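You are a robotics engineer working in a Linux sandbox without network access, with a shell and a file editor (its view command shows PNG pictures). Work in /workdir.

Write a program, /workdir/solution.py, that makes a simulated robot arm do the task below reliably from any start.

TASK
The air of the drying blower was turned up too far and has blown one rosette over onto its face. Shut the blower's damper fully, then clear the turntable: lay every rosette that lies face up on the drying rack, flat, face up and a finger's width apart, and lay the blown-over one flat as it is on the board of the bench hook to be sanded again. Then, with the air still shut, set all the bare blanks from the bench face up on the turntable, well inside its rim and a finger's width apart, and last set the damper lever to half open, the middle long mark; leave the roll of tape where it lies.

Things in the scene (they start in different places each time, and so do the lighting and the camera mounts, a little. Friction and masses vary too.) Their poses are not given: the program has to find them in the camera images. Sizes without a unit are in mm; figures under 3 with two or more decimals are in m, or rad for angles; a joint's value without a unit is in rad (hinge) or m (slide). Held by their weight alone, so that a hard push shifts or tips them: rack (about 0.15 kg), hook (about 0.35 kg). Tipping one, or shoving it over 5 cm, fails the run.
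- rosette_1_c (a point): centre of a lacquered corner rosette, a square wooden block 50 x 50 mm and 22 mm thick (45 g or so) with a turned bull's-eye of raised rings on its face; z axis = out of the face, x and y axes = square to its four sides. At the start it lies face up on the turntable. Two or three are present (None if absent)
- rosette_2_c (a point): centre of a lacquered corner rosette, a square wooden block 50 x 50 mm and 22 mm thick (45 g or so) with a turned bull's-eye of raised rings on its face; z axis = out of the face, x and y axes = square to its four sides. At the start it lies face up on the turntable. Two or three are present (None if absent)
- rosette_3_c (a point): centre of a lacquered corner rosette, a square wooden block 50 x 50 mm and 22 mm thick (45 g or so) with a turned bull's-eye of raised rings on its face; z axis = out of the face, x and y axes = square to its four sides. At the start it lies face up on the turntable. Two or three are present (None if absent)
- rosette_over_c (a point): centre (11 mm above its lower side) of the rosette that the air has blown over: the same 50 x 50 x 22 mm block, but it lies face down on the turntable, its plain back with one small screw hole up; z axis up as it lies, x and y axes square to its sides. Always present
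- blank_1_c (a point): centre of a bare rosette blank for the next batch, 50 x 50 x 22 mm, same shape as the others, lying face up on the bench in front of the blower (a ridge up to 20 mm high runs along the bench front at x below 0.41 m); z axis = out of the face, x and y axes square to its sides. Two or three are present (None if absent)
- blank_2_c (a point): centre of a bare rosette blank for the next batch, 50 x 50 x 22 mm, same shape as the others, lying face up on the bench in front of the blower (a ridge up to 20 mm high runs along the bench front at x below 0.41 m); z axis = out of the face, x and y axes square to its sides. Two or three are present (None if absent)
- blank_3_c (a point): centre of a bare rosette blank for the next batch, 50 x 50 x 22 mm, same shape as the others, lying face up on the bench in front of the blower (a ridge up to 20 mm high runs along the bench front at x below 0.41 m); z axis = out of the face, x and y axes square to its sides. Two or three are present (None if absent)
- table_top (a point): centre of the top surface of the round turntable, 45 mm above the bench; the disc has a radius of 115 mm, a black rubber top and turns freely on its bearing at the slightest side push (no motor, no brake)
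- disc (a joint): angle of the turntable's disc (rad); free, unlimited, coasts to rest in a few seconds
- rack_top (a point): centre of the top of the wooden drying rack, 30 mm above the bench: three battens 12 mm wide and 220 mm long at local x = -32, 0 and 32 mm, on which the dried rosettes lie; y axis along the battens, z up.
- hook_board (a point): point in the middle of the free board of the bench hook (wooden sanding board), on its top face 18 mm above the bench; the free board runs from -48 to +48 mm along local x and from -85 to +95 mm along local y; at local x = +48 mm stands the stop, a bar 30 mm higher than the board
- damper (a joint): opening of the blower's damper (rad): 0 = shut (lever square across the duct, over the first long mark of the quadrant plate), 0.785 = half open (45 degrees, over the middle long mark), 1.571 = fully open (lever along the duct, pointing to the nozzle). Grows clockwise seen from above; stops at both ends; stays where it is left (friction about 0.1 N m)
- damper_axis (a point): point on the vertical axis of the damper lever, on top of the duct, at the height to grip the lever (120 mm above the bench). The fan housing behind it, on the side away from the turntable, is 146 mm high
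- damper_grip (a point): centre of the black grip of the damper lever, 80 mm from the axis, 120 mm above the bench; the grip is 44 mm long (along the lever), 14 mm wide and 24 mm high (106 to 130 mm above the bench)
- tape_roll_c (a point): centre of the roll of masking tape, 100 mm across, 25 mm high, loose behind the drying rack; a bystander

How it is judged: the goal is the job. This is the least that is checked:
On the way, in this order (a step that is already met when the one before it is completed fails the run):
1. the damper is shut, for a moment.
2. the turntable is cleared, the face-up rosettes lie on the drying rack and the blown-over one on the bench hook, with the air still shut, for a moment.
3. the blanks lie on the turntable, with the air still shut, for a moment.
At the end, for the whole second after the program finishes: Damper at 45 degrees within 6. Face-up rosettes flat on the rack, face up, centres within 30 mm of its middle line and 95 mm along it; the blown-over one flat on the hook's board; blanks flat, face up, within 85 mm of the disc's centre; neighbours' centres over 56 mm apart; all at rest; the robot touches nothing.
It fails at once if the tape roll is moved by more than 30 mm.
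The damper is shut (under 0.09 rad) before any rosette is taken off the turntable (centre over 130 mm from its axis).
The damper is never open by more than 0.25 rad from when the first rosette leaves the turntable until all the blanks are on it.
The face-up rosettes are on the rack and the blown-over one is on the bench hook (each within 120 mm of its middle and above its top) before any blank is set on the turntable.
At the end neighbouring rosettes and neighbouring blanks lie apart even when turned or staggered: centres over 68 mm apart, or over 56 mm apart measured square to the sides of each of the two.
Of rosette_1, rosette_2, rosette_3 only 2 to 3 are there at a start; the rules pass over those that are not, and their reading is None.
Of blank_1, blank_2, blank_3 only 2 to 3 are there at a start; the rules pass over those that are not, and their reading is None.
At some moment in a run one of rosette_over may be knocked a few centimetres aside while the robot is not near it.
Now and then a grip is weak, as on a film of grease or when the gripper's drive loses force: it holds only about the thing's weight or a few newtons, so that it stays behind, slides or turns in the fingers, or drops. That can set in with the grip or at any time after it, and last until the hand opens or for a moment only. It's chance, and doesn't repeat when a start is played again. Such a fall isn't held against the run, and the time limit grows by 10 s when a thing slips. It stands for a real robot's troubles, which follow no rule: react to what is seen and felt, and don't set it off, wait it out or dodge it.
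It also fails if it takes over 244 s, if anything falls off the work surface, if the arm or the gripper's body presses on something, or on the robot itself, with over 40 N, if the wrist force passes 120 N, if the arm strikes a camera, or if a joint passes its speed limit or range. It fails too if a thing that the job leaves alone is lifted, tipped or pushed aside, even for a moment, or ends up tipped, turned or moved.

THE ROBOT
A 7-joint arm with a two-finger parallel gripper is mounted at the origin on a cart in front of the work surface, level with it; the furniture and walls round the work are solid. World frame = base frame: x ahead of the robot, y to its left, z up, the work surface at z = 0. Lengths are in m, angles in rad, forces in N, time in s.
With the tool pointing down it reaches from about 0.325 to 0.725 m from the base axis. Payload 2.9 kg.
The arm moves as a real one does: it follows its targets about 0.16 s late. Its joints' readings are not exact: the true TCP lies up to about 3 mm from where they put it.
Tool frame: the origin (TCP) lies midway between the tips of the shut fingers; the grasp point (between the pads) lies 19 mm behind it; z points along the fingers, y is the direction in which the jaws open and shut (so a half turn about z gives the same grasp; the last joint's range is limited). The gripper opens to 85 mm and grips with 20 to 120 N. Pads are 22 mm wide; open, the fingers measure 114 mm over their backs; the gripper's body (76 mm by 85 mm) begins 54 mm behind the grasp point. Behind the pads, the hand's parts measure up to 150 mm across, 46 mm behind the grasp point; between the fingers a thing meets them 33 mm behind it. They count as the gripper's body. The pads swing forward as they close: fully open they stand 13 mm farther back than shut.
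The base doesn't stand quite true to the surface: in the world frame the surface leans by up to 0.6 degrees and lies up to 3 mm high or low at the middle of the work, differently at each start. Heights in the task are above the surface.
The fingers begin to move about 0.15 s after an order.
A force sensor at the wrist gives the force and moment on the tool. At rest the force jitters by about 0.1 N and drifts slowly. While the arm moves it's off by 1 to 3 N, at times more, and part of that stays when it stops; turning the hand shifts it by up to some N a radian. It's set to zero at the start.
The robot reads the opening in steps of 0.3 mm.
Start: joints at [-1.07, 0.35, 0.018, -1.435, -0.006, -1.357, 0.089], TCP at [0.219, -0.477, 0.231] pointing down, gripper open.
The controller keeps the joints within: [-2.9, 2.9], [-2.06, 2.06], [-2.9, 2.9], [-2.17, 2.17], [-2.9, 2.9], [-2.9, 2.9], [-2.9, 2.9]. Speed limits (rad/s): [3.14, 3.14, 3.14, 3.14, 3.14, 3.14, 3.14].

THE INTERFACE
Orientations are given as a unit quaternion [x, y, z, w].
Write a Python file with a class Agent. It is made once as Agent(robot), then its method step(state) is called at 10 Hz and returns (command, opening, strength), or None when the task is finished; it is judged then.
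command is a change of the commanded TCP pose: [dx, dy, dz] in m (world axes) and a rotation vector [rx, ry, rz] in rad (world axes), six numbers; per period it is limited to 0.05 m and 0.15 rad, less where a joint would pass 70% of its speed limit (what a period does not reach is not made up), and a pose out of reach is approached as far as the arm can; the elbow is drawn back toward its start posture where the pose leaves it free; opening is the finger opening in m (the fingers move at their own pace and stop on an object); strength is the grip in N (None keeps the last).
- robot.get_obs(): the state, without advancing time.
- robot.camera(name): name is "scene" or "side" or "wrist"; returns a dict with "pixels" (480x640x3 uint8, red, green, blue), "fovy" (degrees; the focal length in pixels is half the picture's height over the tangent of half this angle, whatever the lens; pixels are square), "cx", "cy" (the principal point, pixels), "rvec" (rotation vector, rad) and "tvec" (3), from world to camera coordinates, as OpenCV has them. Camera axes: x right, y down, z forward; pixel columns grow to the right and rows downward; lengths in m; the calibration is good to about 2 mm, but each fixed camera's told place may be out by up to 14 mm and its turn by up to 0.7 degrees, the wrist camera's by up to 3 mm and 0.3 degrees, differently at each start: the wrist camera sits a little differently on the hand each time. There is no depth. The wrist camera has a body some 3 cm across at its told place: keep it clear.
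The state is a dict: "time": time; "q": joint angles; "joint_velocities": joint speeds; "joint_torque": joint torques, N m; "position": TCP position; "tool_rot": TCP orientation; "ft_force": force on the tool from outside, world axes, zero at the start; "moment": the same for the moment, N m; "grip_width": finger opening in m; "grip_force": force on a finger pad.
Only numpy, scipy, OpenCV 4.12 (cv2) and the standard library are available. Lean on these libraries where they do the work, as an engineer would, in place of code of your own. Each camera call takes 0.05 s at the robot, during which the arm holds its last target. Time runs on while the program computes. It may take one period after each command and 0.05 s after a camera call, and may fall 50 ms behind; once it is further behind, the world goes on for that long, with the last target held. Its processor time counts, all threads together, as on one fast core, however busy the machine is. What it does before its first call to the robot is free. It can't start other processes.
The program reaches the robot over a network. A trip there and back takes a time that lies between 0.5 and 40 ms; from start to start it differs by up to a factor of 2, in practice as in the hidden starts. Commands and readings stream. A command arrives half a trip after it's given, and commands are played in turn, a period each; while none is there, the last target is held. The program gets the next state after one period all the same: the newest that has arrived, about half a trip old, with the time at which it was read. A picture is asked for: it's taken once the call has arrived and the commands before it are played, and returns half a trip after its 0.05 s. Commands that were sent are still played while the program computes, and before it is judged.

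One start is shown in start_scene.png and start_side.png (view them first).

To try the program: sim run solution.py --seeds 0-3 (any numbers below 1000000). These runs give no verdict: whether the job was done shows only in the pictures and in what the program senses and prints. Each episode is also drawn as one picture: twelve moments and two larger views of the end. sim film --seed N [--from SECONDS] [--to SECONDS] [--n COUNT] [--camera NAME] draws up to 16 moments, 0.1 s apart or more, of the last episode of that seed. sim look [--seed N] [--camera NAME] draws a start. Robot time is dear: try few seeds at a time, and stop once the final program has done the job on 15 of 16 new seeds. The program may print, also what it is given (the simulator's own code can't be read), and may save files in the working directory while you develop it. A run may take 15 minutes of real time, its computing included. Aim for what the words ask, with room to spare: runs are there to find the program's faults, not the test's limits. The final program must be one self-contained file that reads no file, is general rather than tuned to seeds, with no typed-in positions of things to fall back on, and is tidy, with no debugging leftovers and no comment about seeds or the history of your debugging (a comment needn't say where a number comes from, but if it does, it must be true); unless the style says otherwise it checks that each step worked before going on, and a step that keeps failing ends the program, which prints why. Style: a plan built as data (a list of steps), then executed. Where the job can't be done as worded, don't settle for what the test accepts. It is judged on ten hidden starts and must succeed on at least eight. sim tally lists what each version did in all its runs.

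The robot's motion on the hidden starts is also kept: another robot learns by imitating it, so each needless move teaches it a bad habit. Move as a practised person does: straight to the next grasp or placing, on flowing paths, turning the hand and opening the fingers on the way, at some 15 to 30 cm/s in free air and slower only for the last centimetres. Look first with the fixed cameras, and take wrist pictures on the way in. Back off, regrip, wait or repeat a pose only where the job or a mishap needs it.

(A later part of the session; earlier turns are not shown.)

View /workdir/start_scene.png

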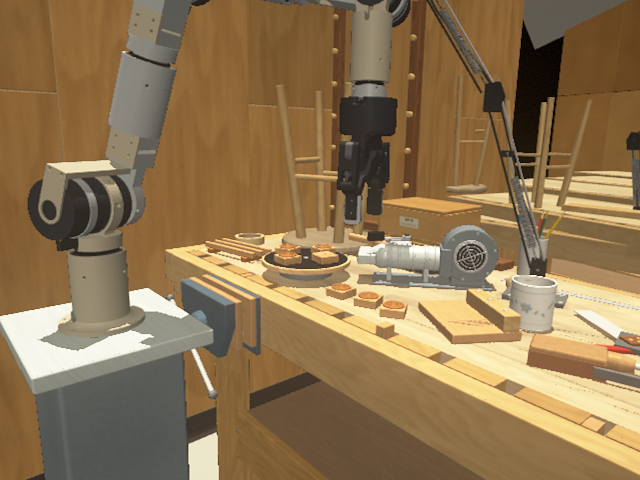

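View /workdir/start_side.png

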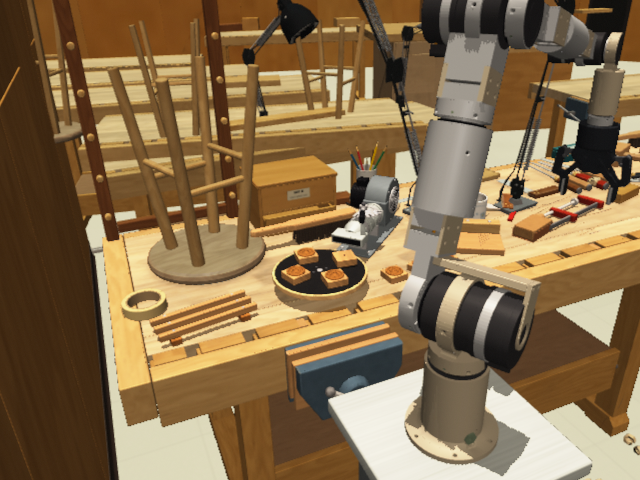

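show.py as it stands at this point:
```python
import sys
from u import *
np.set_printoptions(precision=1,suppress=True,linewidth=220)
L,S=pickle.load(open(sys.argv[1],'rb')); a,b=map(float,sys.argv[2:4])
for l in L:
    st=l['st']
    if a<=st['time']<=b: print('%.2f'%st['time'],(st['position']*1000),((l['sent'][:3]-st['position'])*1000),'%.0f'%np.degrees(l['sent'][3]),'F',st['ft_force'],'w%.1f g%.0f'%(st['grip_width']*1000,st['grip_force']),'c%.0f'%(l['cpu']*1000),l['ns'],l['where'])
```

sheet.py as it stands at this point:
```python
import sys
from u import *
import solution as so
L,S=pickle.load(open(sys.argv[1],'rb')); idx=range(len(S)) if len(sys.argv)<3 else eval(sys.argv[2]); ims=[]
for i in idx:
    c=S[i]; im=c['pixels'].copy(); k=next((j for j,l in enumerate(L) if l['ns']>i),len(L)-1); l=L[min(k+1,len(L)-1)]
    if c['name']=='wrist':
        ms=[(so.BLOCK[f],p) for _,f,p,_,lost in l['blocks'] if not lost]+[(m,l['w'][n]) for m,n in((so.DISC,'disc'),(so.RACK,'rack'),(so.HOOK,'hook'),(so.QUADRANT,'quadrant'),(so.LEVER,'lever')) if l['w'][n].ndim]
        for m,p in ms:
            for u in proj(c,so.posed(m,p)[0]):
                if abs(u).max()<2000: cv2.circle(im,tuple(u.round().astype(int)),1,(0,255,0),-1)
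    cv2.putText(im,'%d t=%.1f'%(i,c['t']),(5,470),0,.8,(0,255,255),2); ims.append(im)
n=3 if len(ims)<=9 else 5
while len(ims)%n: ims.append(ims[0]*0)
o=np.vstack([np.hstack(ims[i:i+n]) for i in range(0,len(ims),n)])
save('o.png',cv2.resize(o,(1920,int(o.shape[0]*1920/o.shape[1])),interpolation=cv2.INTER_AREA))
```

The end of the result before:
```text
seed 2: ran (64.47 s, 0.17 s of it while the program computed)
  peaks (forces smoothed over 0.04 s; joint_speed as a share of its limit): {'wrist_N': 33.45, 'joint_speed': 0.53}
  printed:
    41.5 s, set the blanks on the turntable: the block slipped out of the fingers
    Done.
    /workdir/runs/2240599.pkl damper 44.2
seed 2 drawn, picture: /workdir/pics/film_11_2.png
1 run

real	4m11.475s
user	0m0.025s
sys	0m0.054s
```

View /workdir/pics/film_11_2.png

```bash
cd /workdir; python3 show.py runs/2240599.pkl 0 17; python3 sheet.py runs/2240599.pkl
```

View /workdir/o.png

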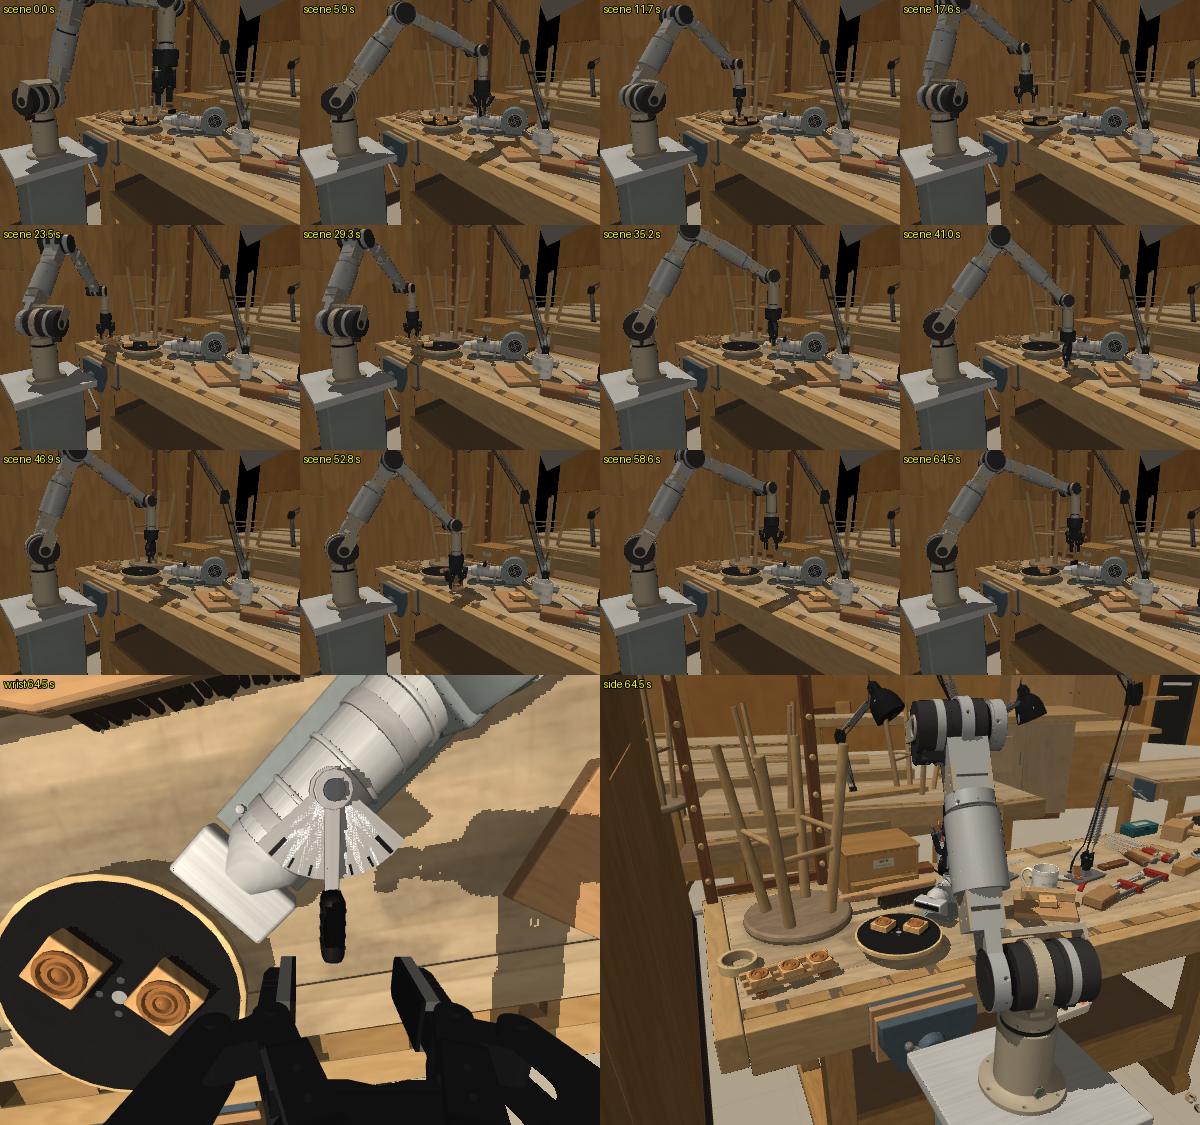

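```text
0.00 [ 221.8 -473.6  228.5] [-2.8 -3.4  2.5] -65 F [0. 0. 0.] w85.5 g0 c4322 2 survey
0.36 [ 221.5 -473.7  228.6] [-0.  -1.   2.2] -65 F [ 0.  -0.1 -0. ] w85.5 g0 c0 2 set_damper/first_approach/follow
0.46 [ 221.5 -473.8  228.6] [7.6 5.9 1.8] -65 F [ 0.  -0.1 -0.1] w84.9 g0 c0 2 set_damper/first_approach/follow
0.56 [ 221.7 -473.7  229.4] [20.1 17.2  0.4] -64 F [-0.  -0.1 -0.1] w84.9 g0 c0 2 set_damper/first_approach/follow
0.66 [ 222.3 -472.9  231. ] [37.1 32.3 -2.2] -63 F [ 0.1 -0.   0.2] w84.9 g0 c0 2 set_damper/first_approach/follow
0.76 [ 225.6 -466.9  231.1] [54.1 44.6 -3.5] -63 F [-2.2 -1.6  0.2] w84.9 g0 c1 2 set_damper/first_approach/follow
0.86 [ 244.2 -452.8  230.1] [55.8 48.7 -3.5] -62 F [ 0.5 -0.5  0. ] w84.9 g0 c0 2 set_damper/first_approach/follow
0.96 [ 267.1 -435.2  228.9] [53.1 49.3 -3.5] -61 F [-0.1 -0.2  1.1] w84.9 g0 c0 2 set_damper/first_approach/follow
1.06 [ 289.1 -415.9  228. ] [51.3 48.4 -3.7] -60 F [0.4 0.  0.4] w84.9 g0 c0 2 set_damper/first_approach/follow
1.16 [ 308.4 -398.2  227. ] [52.3 48.9 -3.8] -60 F [-0.7 -0.6  0.3] w84.9 g0 c0 2 set_damper/first_approach/follow
1.26 [ 328.6 -379.8  225.9] [52.3 48.7 -3.8] -59 F [-0.5 -1.  -0.4] w84.9 g0 c0 2 set_damper/first_approach/follow
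1.36 [ 348.6 -361.4  224.9] [52.5 48.5 -3.8] -58 F [-0.5 -0.6 -1.2] w84.9 g0 c0 2 set_damper/first_approach/follow
1.46 [ 368.6 -342.9  224.5] [52.8 48.3 -4.5] -57 F [ 0.7  0.  -1. ] w84.9 g0 c0 2 set_damper/first_approach/follow
1.56 [ 387.3 -323.7  224.3] [54.2 47.3 -5.4] -57 F [0.1 0.6 0.2] w84.9 g0 c0 2 set_damper/first_approach/follow
1.66 [ 405.5 -304.2  222.4] [56.3 46.1 -4.7] -56 F [-0.7 -0.3 -0.5] w84.9 g0 c0 2 set_damper/first_approach/follow
1.76 [ 425.8 -286.2  221.5] [56.2 46.3 -4.9] -55 F [ 0.5 -1.1 -0.3] w84.9 g0 c6 3 set_damper/first_approach/follow
1.93 [ 456.  -259.9  220. ] [46.3 38.2 -4.5] -54 F [-1.   0.1 -0. ] w84.9 g0 c0 3 set_damper/first_approach/follow
2.03 [ 467.8 -250.8  219. ] [54.7 47.4 -4.6] -54 F [-0.4  0.1 -0.1] w84.9 g0 c99 3 set_damper/first_approach/follow
2.13 [ 482.5 -240.8  217.9] [60.3 55.6 -4.5] -53 F [-2.  -1.   0.1] w84.9 g0 c0 3 set_damper/first_approach/follow
2.23 [ 502.7 -222.8  216.7] [60.3 55.9 -4.5] -52 F [-0.5  0.5 -0.4] w84.9 g0 c0 3 set_damper/first_approach/follow
2.33 [ 524.3 -202.6  215.6] [56.4 51.6 -4.4] -52 F [ 0.3  0.2 -0.5] w84.9 g0 c8 4 set_damper/first_approach
2.51 [ 556.7 -168.7  213.8] [36.2 28.3 -5.1] -50 F [0.6 2.4 0.2] w84.9 g0 c48 4 set_damper/glide/follow
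2.61 [ 568.3 -162.9  213.1] [ 31.   26.9 -10.2] -47 F [-0.3 -0.1  0.1] w84.9 g0 c0 4 set_damper/glide/follow
2.71 [ 580.6 -154.7  211.3] [ 19.1  16.8 -17.6] -42 F [ 0.1  0.1 -0.2] w82.6 g0 c0 4 set_damper/glide/follow
2.81 [ 590.8 -144.8  207.1] [  6.4   2.2 -25.7] -36 F [ 0.1 -0.4 -0.5] w69.2 g0 c45 5 set_damper/glide/follow
2.99 [ 598.6 -135.1  197.5] [ -3.6 -11.4 -29.4] -31 F [ 0.2 -0.5 -0.1] w45.1 g0 c0 5 set_damper/lower/follow
3.09 [ 600.4 -137.1  192.1] [ -6.7 -11.5 -36. ] -28 F [0.4 0.2 0.6] w45.1 g0 c0 5 set_damper/lower/follow
3.19 [ 599.4 -138.7  181.1] [ -6.3 -10.5 -35.7] -27 F [-0.2 -0.1  0.1] w45.1 g0 c0 5 set_damper/lower/follow
3.29 [ 597.7 -142.2  169.2] [ -4.7  -6.9 -33. ] -27 F [ 0.4 -0.6 -0.4] w45.1 g0 c0 5 set_damper/lower/follow
3.39 [ 596.  -145.9  157.9] [ -2.9  -3.1 -29.4] -27 F [-0.2 -1.4  0.2] w45.1 g0 c0 5 set_damper/lower/follow
3.49 [ 595.1 -147.9  147.3] [ -2.   -1.2 -25.4] -27 F [-0.3 -0.1  0.1] w45.1 g0 c0 5 set_damper/lower/follow
3.59 [ 594.1 -149.7  137.5] [ -1.    0.7 -20.5] -27 F [ 0.3 -0.3  0.2] w45.1 g0 c0 5 set_damper/lower/follow
3.69 [ 593.4 -150.6  129.2] [ -0.4   1.5 -15.3] -27 F [-0.1 -0.5  0.2] w45.1 g0 c0 5 set_damper/lower/follow
3.79 [ 593.1 -150.2  122.5] [ -0.    1.2 -10.6] -27 F [-0.2  0.   0.1] w45.1 g0 c1 5 set_damper/lower/follow
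3.89 [ 593.  -149.7  117.8] [ 0.1  0.6 -6.4] -27 F [0.  0.1 0.1] w45.1 g0 c0 5 set_damper/lower/follow
3.99 [ 593.2 -148.7  114.6] [-0.2 -0.4 -3.3] -27 F [ 0.3  0.  -0.2] w45.1 g0 c0 5 set_damper/close
4.09 [ 593.8 -147.   112.9] [-0.7 -2.1 -1.5] -27 F [ 0.4 -0.4 -0. ] w45.1 g0 c0 5 set_damper/close
4.19 [ 594.  -146.   111.9] [-0.9 -3.  -0.6] -27 F [0.1 0.3 0.4] w42.5 g0 c0 5 set_damper/close
4.29 [ 592.8 -147.9  111.3] [ 0.3 -1.2  0. ] -27 F [ 0.2 -0.1 -0. ] w27.9 g0 c0 5 set_damper/close
4.39 [ 592.  -148.4  110.8] [ 1.  -0.7  0.5] -27 F [-0.9 -1.   4.8] w13.4 g25 c0 5 set_damper/close
4.49 [ 592.  -148.3  110.9] [ 0.7 -1.5  0.4] -26 F [2.1 0.2 2.8] w13.4 g26 c0 5 set_damper/swing/follow
4.59 [ 592.1 -148.4  110.9] [-0.3 -3.8  0.5] -24 F [0.7 0.7 3.5] w13.4 g26 c0 5 set_damper/swing/follow
4.69 [ 591.8 -148.9  110.9] [-1.6 -7.4  0.4] -21 F [0.  0.7 3.4] w13.4 g26 c0 5 set_damper/swing/follow
4.79 [ 591.2 -150.1  110.9] [ -2.9 -11.9   0.4] -17 F [ 0.1 -0.4  1.7] w13.4 g26 c0 5 set_damper/swing/follow
4.89 [ 589.8 -153.2  110.9] [ -3.1 -15.4   0.4] -12 F [-0.3 -0.   2. ] w13.4 g26 c0 5 set_damper/swing/follow
4.99 [ 588.2 -157.4  110.8] [ -2.7 -18.    0.5] -7 F [-8.3  1.9  5.4] w13.4 g27 c0 5 set_damper/swing/follow
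5.09 [ 586.2 -163.4  110.7] [ -1.3 -18.8   0.6] -2 F [-10.1   3.1   8.3] w13.4 g27 c0 5 set_damper/swing/follow
5.19 [ 584.6 -170.3  110.6] [  0.4 -18.8   0.7] 3 F [-10.5   3.5   9.3] w13.4 g27 c0 5 set_damper/swing/follow
5.29 [ 583.4 -177.9  110.6] [  2.2 -18.    0.7] 8 F [-7.5  2.8  4.9] w13.4 g26 c0 5 set_damper/swing/follow
5.39 [ 583.  -184.5  110.7] [  3.9 -18.2   0.7] 13 F [-2.6  1.9  1.6] w13.4 g26 c0 5 set_damper/swing/follow
5.49 [ 583.1 -191.5  110.6] [  5.6 -17.8   0.8] 18 F [-1.3  0.4  1.7] w13.4 g26 c0 5 set_damper/swing/follow
5.59 [ 583.8 -198.6  110.5] [  7.2 -17.1   0.8] 23 F [-1.1  0.7  1.4] w13.4 g26 c0 5 set_damper/swing/follow
5.69 [ 585.1 -205.8  110.5] [  8.3 -15.5   0.9] 27 F [-0.1  0.2  0.9] w13.4 g26 c0 5 set_damper/swing
5.79 [ 587.1 -212.7  110.4] [  8.2 -12.4   0.9] 30 F [-0.3  0.6  1. ] w13.4 g26 c0 5 set_damper/swing
5.89 [ 589.4 -219.   110.4] [ 7.1 -8.4  1. ] 32 F [-0.  -0.3  1.5] w13.4 g26 c0 5 set_damper/swing
5.99 [ 591.7 -224.   110.3] [ 5.3 -4.1  1. ] 32 F [0.1 0.3 0.9] w13.4 g26 c0 5 set_damper/swing
6.09 [ 593.5 -227.6  110.3] [ 3.5 -0.6  1. ] 32 F [0.2 0.1 0.8] w13.4 g25 c0 5 set_damper/swing
6.19 [ 594.7 -229.5  110.3] [2.8 0.6 1.1] 33 F [ 0.8 -0.4 -0.1] w13.4 g25 c0 5 set_damper/feel
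6.29 [ 595.3 -230.6  110.3] [2.7 0.8 1. ] 34 F [ 1.9 -0.6 -2.4] w13.4 g25 c0 5 set_damper/feel
6.39 [ 595.8 -231.4  110.4] [2.8 0.8 1. ] 35 F [ 2.  -1.  -4.9] w13.4 g25 c0 5 set_damper/feel
6.49 [ 596.4 -232.2  110.4] [2.8 0.9 0.9] 35 F [ 2.1 -1.6 -6.3] w13.4 g25 c0 5 set_damper/feel
6.59 [ 596.8 -233.   110.4] [2.9 0.9 0.9] 36 F [ 3.  -1.1 -8. ] w13.4 g25 c0 5 set_damper/feel
6.69 [ 597.3 -233.7  110.5] [2.9 0.8 0.9] 37 F [ 3.3 -1.4 -9.8] w13.4 g25 c0 5 set_damper/feel
6.79 [ 597.8 -234.4  110.5] [3.  0.8 0.8] 37 F [  4.1  -1.7 -11.2] w13.4 g25 c0 5 set_damper/feel
6.89 [ 598.3 -235.   110.6] [3.2 0.6 0.8] 38 F [  3.4  -3.1 -12. ] w13.4 g26 c0 5 set_damper/feel
6.99 [ 598.7 -235.6  110.6] [3.3 0.4 0.7] 39 F [  2.8  -4.4 -13.3] w13.4 g27 c0 5 set_damper/feel
7.09 [ 598.8 -235.6  110.6] [ 3.8 -0.3  0.7] 39 F [  0.1  -3.3 -13.2] w13.4 g31 c0 5 set_damper/feel
7.19 [ 598.8 -235.7  110.6] [ 4.4 -1.   0.7] 40 F [ -2.   -2.4 -12.7] w13.4 g35 c0 5 set_damper/feel
7.29 [ 598.9 -235.7  110.7] [ 4.3 -0.9  0.6] 40 F [ -4.1  -1.8 -12.5] w13.4 g40 c0 5 set_damper/feel
7.39 [ 598.9 -235.8  110.7] [ 2.1 -0.4  0.3] 39 F [ -7.5   0.4 -11.1] w13.4 g45 c0 5 set_damper/release
7.49 [ 599.  -235.8  110.7] [ 2.1 -0.4  0.3] 39 F [ -7.5   0.7 -10.6] w13.4 g47 c1 5 set_damper/release
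7.59 [ 598.7 -235.7  110.7] [ 2.4 -0.5  0.3] 39 F [-2.5  1.  -5. ] w15.7 g1 c0 5 set_damper/release
7.69 [ 604.  -234.4  112.5] [-3.  -1.8  0.2] 39 F [ 0.3 -1.  -0.2] w30.6 g0 c0 5 set_damper/glide/follow
7.79 [ 605.2 -229.4  112.5] [-4.1 -6.9  5.4] 39 F [-0.2 -0.1 -0. ] w44.3 g0 c0 5 set_damper/glide/follow
7.89 [ 605.7 -227.5  112.5] [-4.6 -8.7 14. ] 39 F [0.2 0.6 0.5] w45.1 g0 c0 5 set_damper/glide/follow
7.99 [ 603.5 -232.4  113.8] [-2.4 -3.8 24.7] 39 F [-0.4  0.   0.5] w45.1 g0 c0 5 set_damper/glide/follow
8.09 [ 601.4 -235.5  118.6] [-1.2  2.4 32.2] 39 F [-0.4  0.2  0.3] w45.1 g0 c26 6 transfer/see_turntable/travel/follow
8.27 [ 600.7 -238.2  134.5] [-3.1 14.7 25.7] 36 F [-0.3 -0.1 -0.3] w45.1 g0 c0 6 transfer/see_turntable/travel/follow
8.37 [ 599.4 -237.2  142.8] [-6.2 29.7 24. ] 32 F [-0.1 -0.1 -0.1] w47.5 g0 c1 6 transfer/see_turntable/travel/follow
8.47 [ 596.9 -234.2  152.9] [-9.9 49.  17.5] 26 F [ 0.5 -1.2 -0.4] w61.8 g0 c0 6 transfer/see_turntable/travel/follow
8.57 [ 596.2 -225.   164. ] [-16.2  65.4   8.5] 19 F [ 0.6 -1.2  0.2] w75.7 g0 c0 6 transfer/see_turntable/travel/follow
8.67 [ 591.2 -206.9  170.2] [-18.2  72.9   4.6] 12 F [ 0.7 -0.1  0. ] w84.9 g0 c0 6 transfer/see_turntable/travel/follow
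8.77 [ 586.3 -182.3  173.9] [-20.3  73.7   3. ] 5 F [-0.1 -0.7 -0.4] w84.9 g0 c0 6 transfer/see_turntable/travel/follow
8.87 [ 581.3 -153.6  176.7] [-22.4  70.6   2.4] -2 F [-0.2 -0.3  0.5] w84.9 g0 c0 6 transfer/see_turntable/travel/follow
8.97 [ 575.4 -124.4  179.2] [-23.5  67.    2.1] -8 F [-0.1  1.1 -0.5] w84.9 g0 c0 6 transfer/see_turntable/travel/follow
9.07 [568.1 -99.7 181.5] [-23.3  67.8   1.9] -15 F [ 0.2 -0.9 -0.1] w84.9 g0 c0 6 transfer/see_turntable/travel/follow
9.17 [561.  -74.1 183.8] [-23.2  67.8   1.8] -22 F [ 0.4 -1.3 -0.7] w84.9 g0 c0 6 transfer/see_turntable/travel/follow
9.27 [553.9 -48.4 186. ] [-22.2  64.4   1.5] -28 F [ 0.3 -0.4 -0.8] w84.9 g0 c0 6 transfer/see_turntable
9.37 [546.8 -22.9 188.3] [-19.5  54.8   0.7] -32 F [0.2 0.4 0.2] w84.9 g0 c0 6 transfer/see_turntable
9.47 [540.    1.2 190.3] [-14.6  41.   -2.5] -35 F [ 0.6  0.6 -0.2] w84.9 g0 c91 7 transfer/pick/approach/glide/follow
9.64 [531.8  29.7 192.7] [ -5.1  17.9 -10.1] -36 F [ 0.6 -0.6  0.1] w84.9 g0 c0 7 transfer/pick/approach/glide/follow
9.74 [529.5  38.3 192.5] [  0.8  12.9 -19.2] -37 F [ 0.4 -0.2 -0.3] w82.6 g0 c0 7 transfer/pick/approach/glide/follow
9.84 [529.   45.9 190.9] [  6.3  10.2 -30.5] -37 F [-0.1  0.  -0.2] w70.4 g0 c0 7 transfer/pick/approach/glide/follow
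9.94 [530.4  50.8 187. ] [ 10.6  11.1 -41.5] -38 F [-0.3 -0.4  0.7] w70.1 g0 c0 7 transfer/pick/approach/glide/follow
10.04 [533.4  53.7 174.9] [ 13.4  13.8 -44.2] -39 F [-0.2  0.3  0.9] w70.1 g0 c0 7 transfer/pick/approach/glide/follow
10.14 [537.7  57.2 159.9] [ 14.   15.3 -43.7] -40 F [-0.  -0.2 -0.2] w70.1 g0 c62 8 transfer/pick/glide/follow
10.32 [545.4  66.  136.3] [  9.7  10.  -33.8] -40 F [ 0.4 -0.3 -0.1] w70.1 g0 c0 8 transfer/pick/lower/follow
10.43 [549.2  69.4 126. ] [  7.9   8.7 -35.8] -40 F [ 0.1 -0.4  0.3] w70.1 g0 c0 8 transfer/pick/lower/follow
10.53 [552.3  73.4 113. ] [  5.3   5.3 -33.8] -40 F [ 0.2  0.4 -0.1] w70.1 g0 c0 8 transfer/pick/lower/follow
10.62 [554.8  76.4 100.1] [  2.7   2.3 -30.2] -40 F [ 0.4  0.2 -0.5] w70.1 g0 c0 8 transfer/pick/lower/follow
10.72 [556.3  77.7  88.3] [  1.1   1.  -26.1] -40 F [ 0.2  0.5 -0.2] w70.1 g0 c0 8 transfer/pick/lower/follow
10.82 [556.9  78.3  77.9] [  0.6   0.4 -22.3] -40 F [-0.1 -0.5 -0.1] w70.1 g0 c0 8 transfer/pick/lower/follow
10.93 [557.1  78.7  69.1] [  0.4  -0.  -18.4] -40 F [ 0.2 -0.4  0.3] w70.1 g0 c0 8 transfer/pick/lower/follow
11.03 [557.1  79.2  61.6] [  0.4  -0.4 -14.1] -40 F [-0.1 -0.2  0.2] w70.1 g0 c0 8 transfer/pick/lower/follow
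11.12 [557.1  79.6  55.5] [ 0.4 -0.9 -9.8] -40 F [-0.1  0.1  0.3] w70.1 g0 c0 8 transfer/pick/lower/follow
11.22 [557.   79.8  51.1] [ 0.4 -1.1 -6. ] -40 F [ 0.1 -0.2  0.2] w70.1 g0 c0 8 transfer/pick/lower/follow
11.32 [557.1  79.4  48.1] [ 0.4 -0.6 -3.1] -40 F [-0.3 -0.3 -0. ] w70.1 g0 c0 8 transfer/pick/close
11.43 [557.2  79.   46.5] [ 0.3 -0.3 -1.4] -40 F [-0.  -0.1  0.2] w70.1 g0 c1 8 transfer/pick/close
11.53 [557.2  78.8  45.8] [ 0.2 -0.  -0.8] -40 F [-0.  -0.2 -0.1] w67.7 g0 c0 8 transfer/pick/close
11.62 [557.3  78.6  45.5] [ 0.2  0.1 -0.5] -40 F [ 0.1 -0.1 -0.1] w53.2 g0 c0 8 transfer/pick/close
11.72 [558.   78.5  45.8] [-0.5  0.2 -0.8] -40 F [1.7 0.1 4.6] w49.0 g42 c0 8 transfer/pick/close
11.82 [557.8  78.4  45.8] [-0.3  0.4  1.5] -40 F [ 0.2 -0.1  5.3] w49.0 g42 c0 8 transfer/place/rise/glide/follow
11.93 [557.8  78.3  45.7] [-0.3  0.4  8.1] -40 F [ 0.  -0.3  5.8] w49.0 g42 c0 8 transfer/place/rise/glide/follow
12.03 [557.9  78.3  45.8] [-0.4  0.5 19.1] -40 F [-0.1 -0.3  6.3] w49.0 g42 c0 8 transfer/place/rise/glide/follow
12.12 [556.2  78.2  46. ] [ 0.1  3.7 32.2] -41 F [ 0.8  0.1 -0.6] w49.0 g41 c0 8 transfer/place/approach/travel/follow
12.22 [552.4  77.6  51.6] [ 0.3 13.6 37.8] -42 F [ 0.5 -0.8 -1.3] w49.0 g41 c0 8 transfer/place/approach/travel/follow
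12.32 [553.7  78.2  64.8] [-6.9 28.6 31.5] -45 F [ 0.4 -0.4 -0.3] w49.0 g41 c0 8 transfer/place/approach/travel/follow
12.43 [554.6  79.8  78.3] [-16.   48.7  20.6] -48 F [ 0.4 -0.9  0.2] w49.0 g41 c0 8 transfer/place/approach/travel/follow
12.53 [551.7  89.3  88.4] [-22.6  64.2  11. ] -52 F [ 0.6 -2.2 -0.3] w49.0 g41 c0 8 transfer/place/approach/travel/follow
12.62 [546.5 109.6  94.7] [-27.   68.7   5.1] -56 F [-0.3 -1.2  0.3] w49.0 g41 c0 8 transfer/place/approach/travel/follow
12.72 [541.1 131.7  99.2] [-31.   71.5   1. ] -60 F [ 2.  -0.9  0.7] w49.0 g41 c0 8 transfer/place/approach/travel/follow
12.82 [532.6 156.  100.8] [-32.   72.2  -0.1] -64 F [0.3 0.8 0.1] w49.0 g41 c0 8 transfer/place/approach/travel/follow
12.93 [523.3 181.3 101.5] [-32.1  71.8  -0.3] -68 F [-0.6  0.1 -0.4] w49.0 g41 c0 8 transfer/place/approach/travel/follow
13.03 [512.9 206.3 101.7] [-31.2  71.7  -0.1] -72 F [-0.2  0.2  0.1] w49.0 g41 c0 8 transfer/place/approach/travel/follow
13.12 [500.9 231.  102.2] [-28.8  72.   -0.1] -76 F [ 0.1  0.  -0.3] w49.0 g41 c0 8 transfer/place/approach/travel/follow
13.22 [490.7 256.8 104.8] [-27.3  69.3  -2.9] -80 F [ 0.3 -0.3 -0.6] w49.0 g41 c0 8 transfer/place/approach/glide/follow
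13.32 [480.4 283.1 105.6] [-24.6  62.6  -5.3] -82 F [ 0.5  0.6 -0.8] w49.0 g41 c0 8 transfer/place/approach/glide/follow
13.43 [471.1 307.4 105.7] [-21.4  54.5  -8.4] -84 F [-0.1 -0.3 -0.3] w49.0 g41 c0 8 transfer/place/approach/glide/follow
13.53 [462.7 329.1 105. ] [-15.7  44.5 -11.8] -84 F [ 0.3  0.7 -0.5] w49.0 g41 c15 9 transfer/place/glide/follow
13.70 [453.6 355.  102.2] [ -4.4  26.7 -13.5] -84 F [-0.2 -0.5 -0.4] w49.0 g41 c0 9 transfer/place/glide/follow
13.80 [451.2 364.2  99.8] [  2.9  23.4 -15.9] -84 F [-0.1 -0.8 -0. ] w49.0 g41 c0 9 transfer/place/glide/follow
13.90 [449.5 374.6  95. ] [ 10.5  16.1 -17.3] -83 F [-0.2  0.3  0.2] w49.0 g41 c1 9 transfer/place/lower/follow
14.00 [451.6 382.   89.4] [ 13.2  10.  -19.3] -83 F [-0.4 -0.5 -0.4] w49.0 g41 c0 9 transfer/place/lower/follow
14.10 [454.7 387.9  83.2] [ 11.6   4.6 -21.9] -83 F [ 0.4  0.1 -0.2] w49.0 g41 c0 9 transfer/place/lower/follow
14.20 [459.2 390.4  76. ] [  7.2   2.1 -23.1] -83 F [-0.  -0.2 -0.1] w49.0 g41 c0 9 transfer/place/lower/follow
14.30 [463.1 391.4  67.9] [  3.3   1.1 -22.1] -83 F [ 0.5  0.5 -0.4] w49.0 g41 c0 9 transfer/place/lower/follow
14.40 [465.9 392.5  60.4] [  0.4  -0.  -19.6] -83 F [ 0.3 -0.6 -0.8] w49.0 g41 c0 9 transfer/place/lower/follow
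14.50 [468.2 393.9  54.2] [ -1.8  -1.4 -16.5] -83 F [ 0.3 -0.3 -0.2] w49.0 g41 c0 9 transfer/place/lower/follow
14.60 [467.5 393.5  47.2] [ -1.2  -1.  -11.4] -83 F [-0.2  0.2 -0.3] w49.0 g41 c0 9 transfer/place/lower/follow
14.70 [467. 393.  42.] [-0.7 -0.5 -6.9] -83 F [ 0.2 -0.2 -0.4] w49.0 g41 c0 9 transfer/place/lower/follow
14.80 [466.6 392.7  38.7] [-0.3 -0.2 -4.7] -83 F [-0.4 -0.2 -0.7] w49.0 g41 c0 9 transfer/place/feel
14.90 [466.5 392.5  36.9] [-0.1 -0.  -3.9] -83 F [-0.  -0.2 -0.4] w49.0 g41 c0 9 transfer/place/feel
15.00 [466.3 392.4  35.5] [ 0.   0.  -3.7] -83 F [-0.2 -0.  -0.3] w49.0 g41 c0 9 transfer/place/feel
15.10 [466.2 392.4  34.3] [ 0.1  0.1 -3.6] -83 F [-0.5  0.3 -0.3] w49.0 g41 c1 9 transfer/place/feel
15.20 [466.2 392.3  33.1] [ 0.1  0.1 -3.5] -83 F [-0.2  0.2 -0.4] w49.0 g41 c0 9 transfer/place/feel
15.30 [466.1 392.3  32.6] [ 0.1  0.1 -1.5] -83 F [-0.2  0.1  4.5] w49.0 g42 c0 9 transfer/place/release
15.40 [466.1 392.3  32.5] [ 0.1  0.1 -1.5] -83 F [-0.8 -0.6  9.3] w49.0 g42 c0 9 transfer/place/release
15.50 [466.2 392.5  32. ] [ 0.1 -0.1 -0.9] -83 F [0.  0.2 1. ] w51.7 g0 c0 9 transfer/place/release
15.60 [465.7 392.7  30.9] [ 0.5 -0.3  2.2] -83 F [-0.3  0.2  0.6] w61.8 g0 c0 9 transfer/place/rise/glide/follow
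15.70 [466.  392.6  30.9] [ 0.2 -0.2  8.5] -83 F [ 0.1 -0.1  0.6] w62.1 g0 c0 9 transfer/place/rise/glide/follow
15.80 [466.1 392.6  30.8] [ 0.1 -0.2 19.1] -83 F [0.  0.2 0.4] w62.1 g0 c0 9 transfer/place/rise/glide/follow
15.90 [464.3 390.8  31.2] [ 1.9  1.6 33.4] -83 F [ 0.1  0.3 -0.7] w62.1 g0 c0 9 transfer/place/rise/glide/follow
16.00 [462.9 389.2  38. ] [ 3.5 -0.1 41.5] -84 F [-0.5 -1.  -0.7] w62.1 g0 c18 10 transfer/pick/approach/travel/follow
16.18 [465.3 391.3  58.8] [  1.5 -11.8  32.2] -84 F [ 0.   0.1 -0.2] w62.1 g0 c0 10 transfer/pick/approach/travel/follow
16.27 [465.2 389.8  69.3] [  2.1 -26.3  29.5] -85 F [ 0.  -0.1 -0.2] w64.4 g0 c0 10 transfer/pick/approach/travel/follow
16.38 [466.  385.4  81.9] [  2.1 -44.4  21.3] -87 F [-0.2 -0.3 -0.1] w70.1 g0 c0 10 transfer/pick/approach/travel/follow
16.48 [468.7 376.4  94.2] [  0.4 -61.1  11.4] -89 F [0.1 0.4 0.3] w70.1 g0 c0 10 transfer/pick/approach/travel/follow
16.57 [469.  357.2 100.5] [  1.  -67.5   7.7] -90 F [-0.  -0.4 -0.1] w70.1 g0 c0 10 transfer/pick/approach/travel/follow
16.68 [469.2 333.4 104.8] [  1.8 -69.4   6. ] -92 F [-0.7  0.1 -0.3] w70.1 g0 c0 10 transfer/pick/approach/travel/follow
16.77 [470.4 308.7 108.2] [  1.5 -70.4   5.2] -94 F [-0.9 -0.4 -0.1] w70.1 g0 c0 10 transfer/pick/approach/travel/follow
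16.88 [471.5 283.3 111. ] [  1.4 -70.7   4.9] -95 F [-0.4 -0.8  0.7] w70.1 g0 c0 10 transfer/pick/approach/travel/follow
16.98 [472.5 257.7 113.7] [  1.4 -70.8   4.8] -97 F [ 0.3 -0.3 -0.2] w70.1 g0 c0 10 transfer/pick/approach/travel/follow
```

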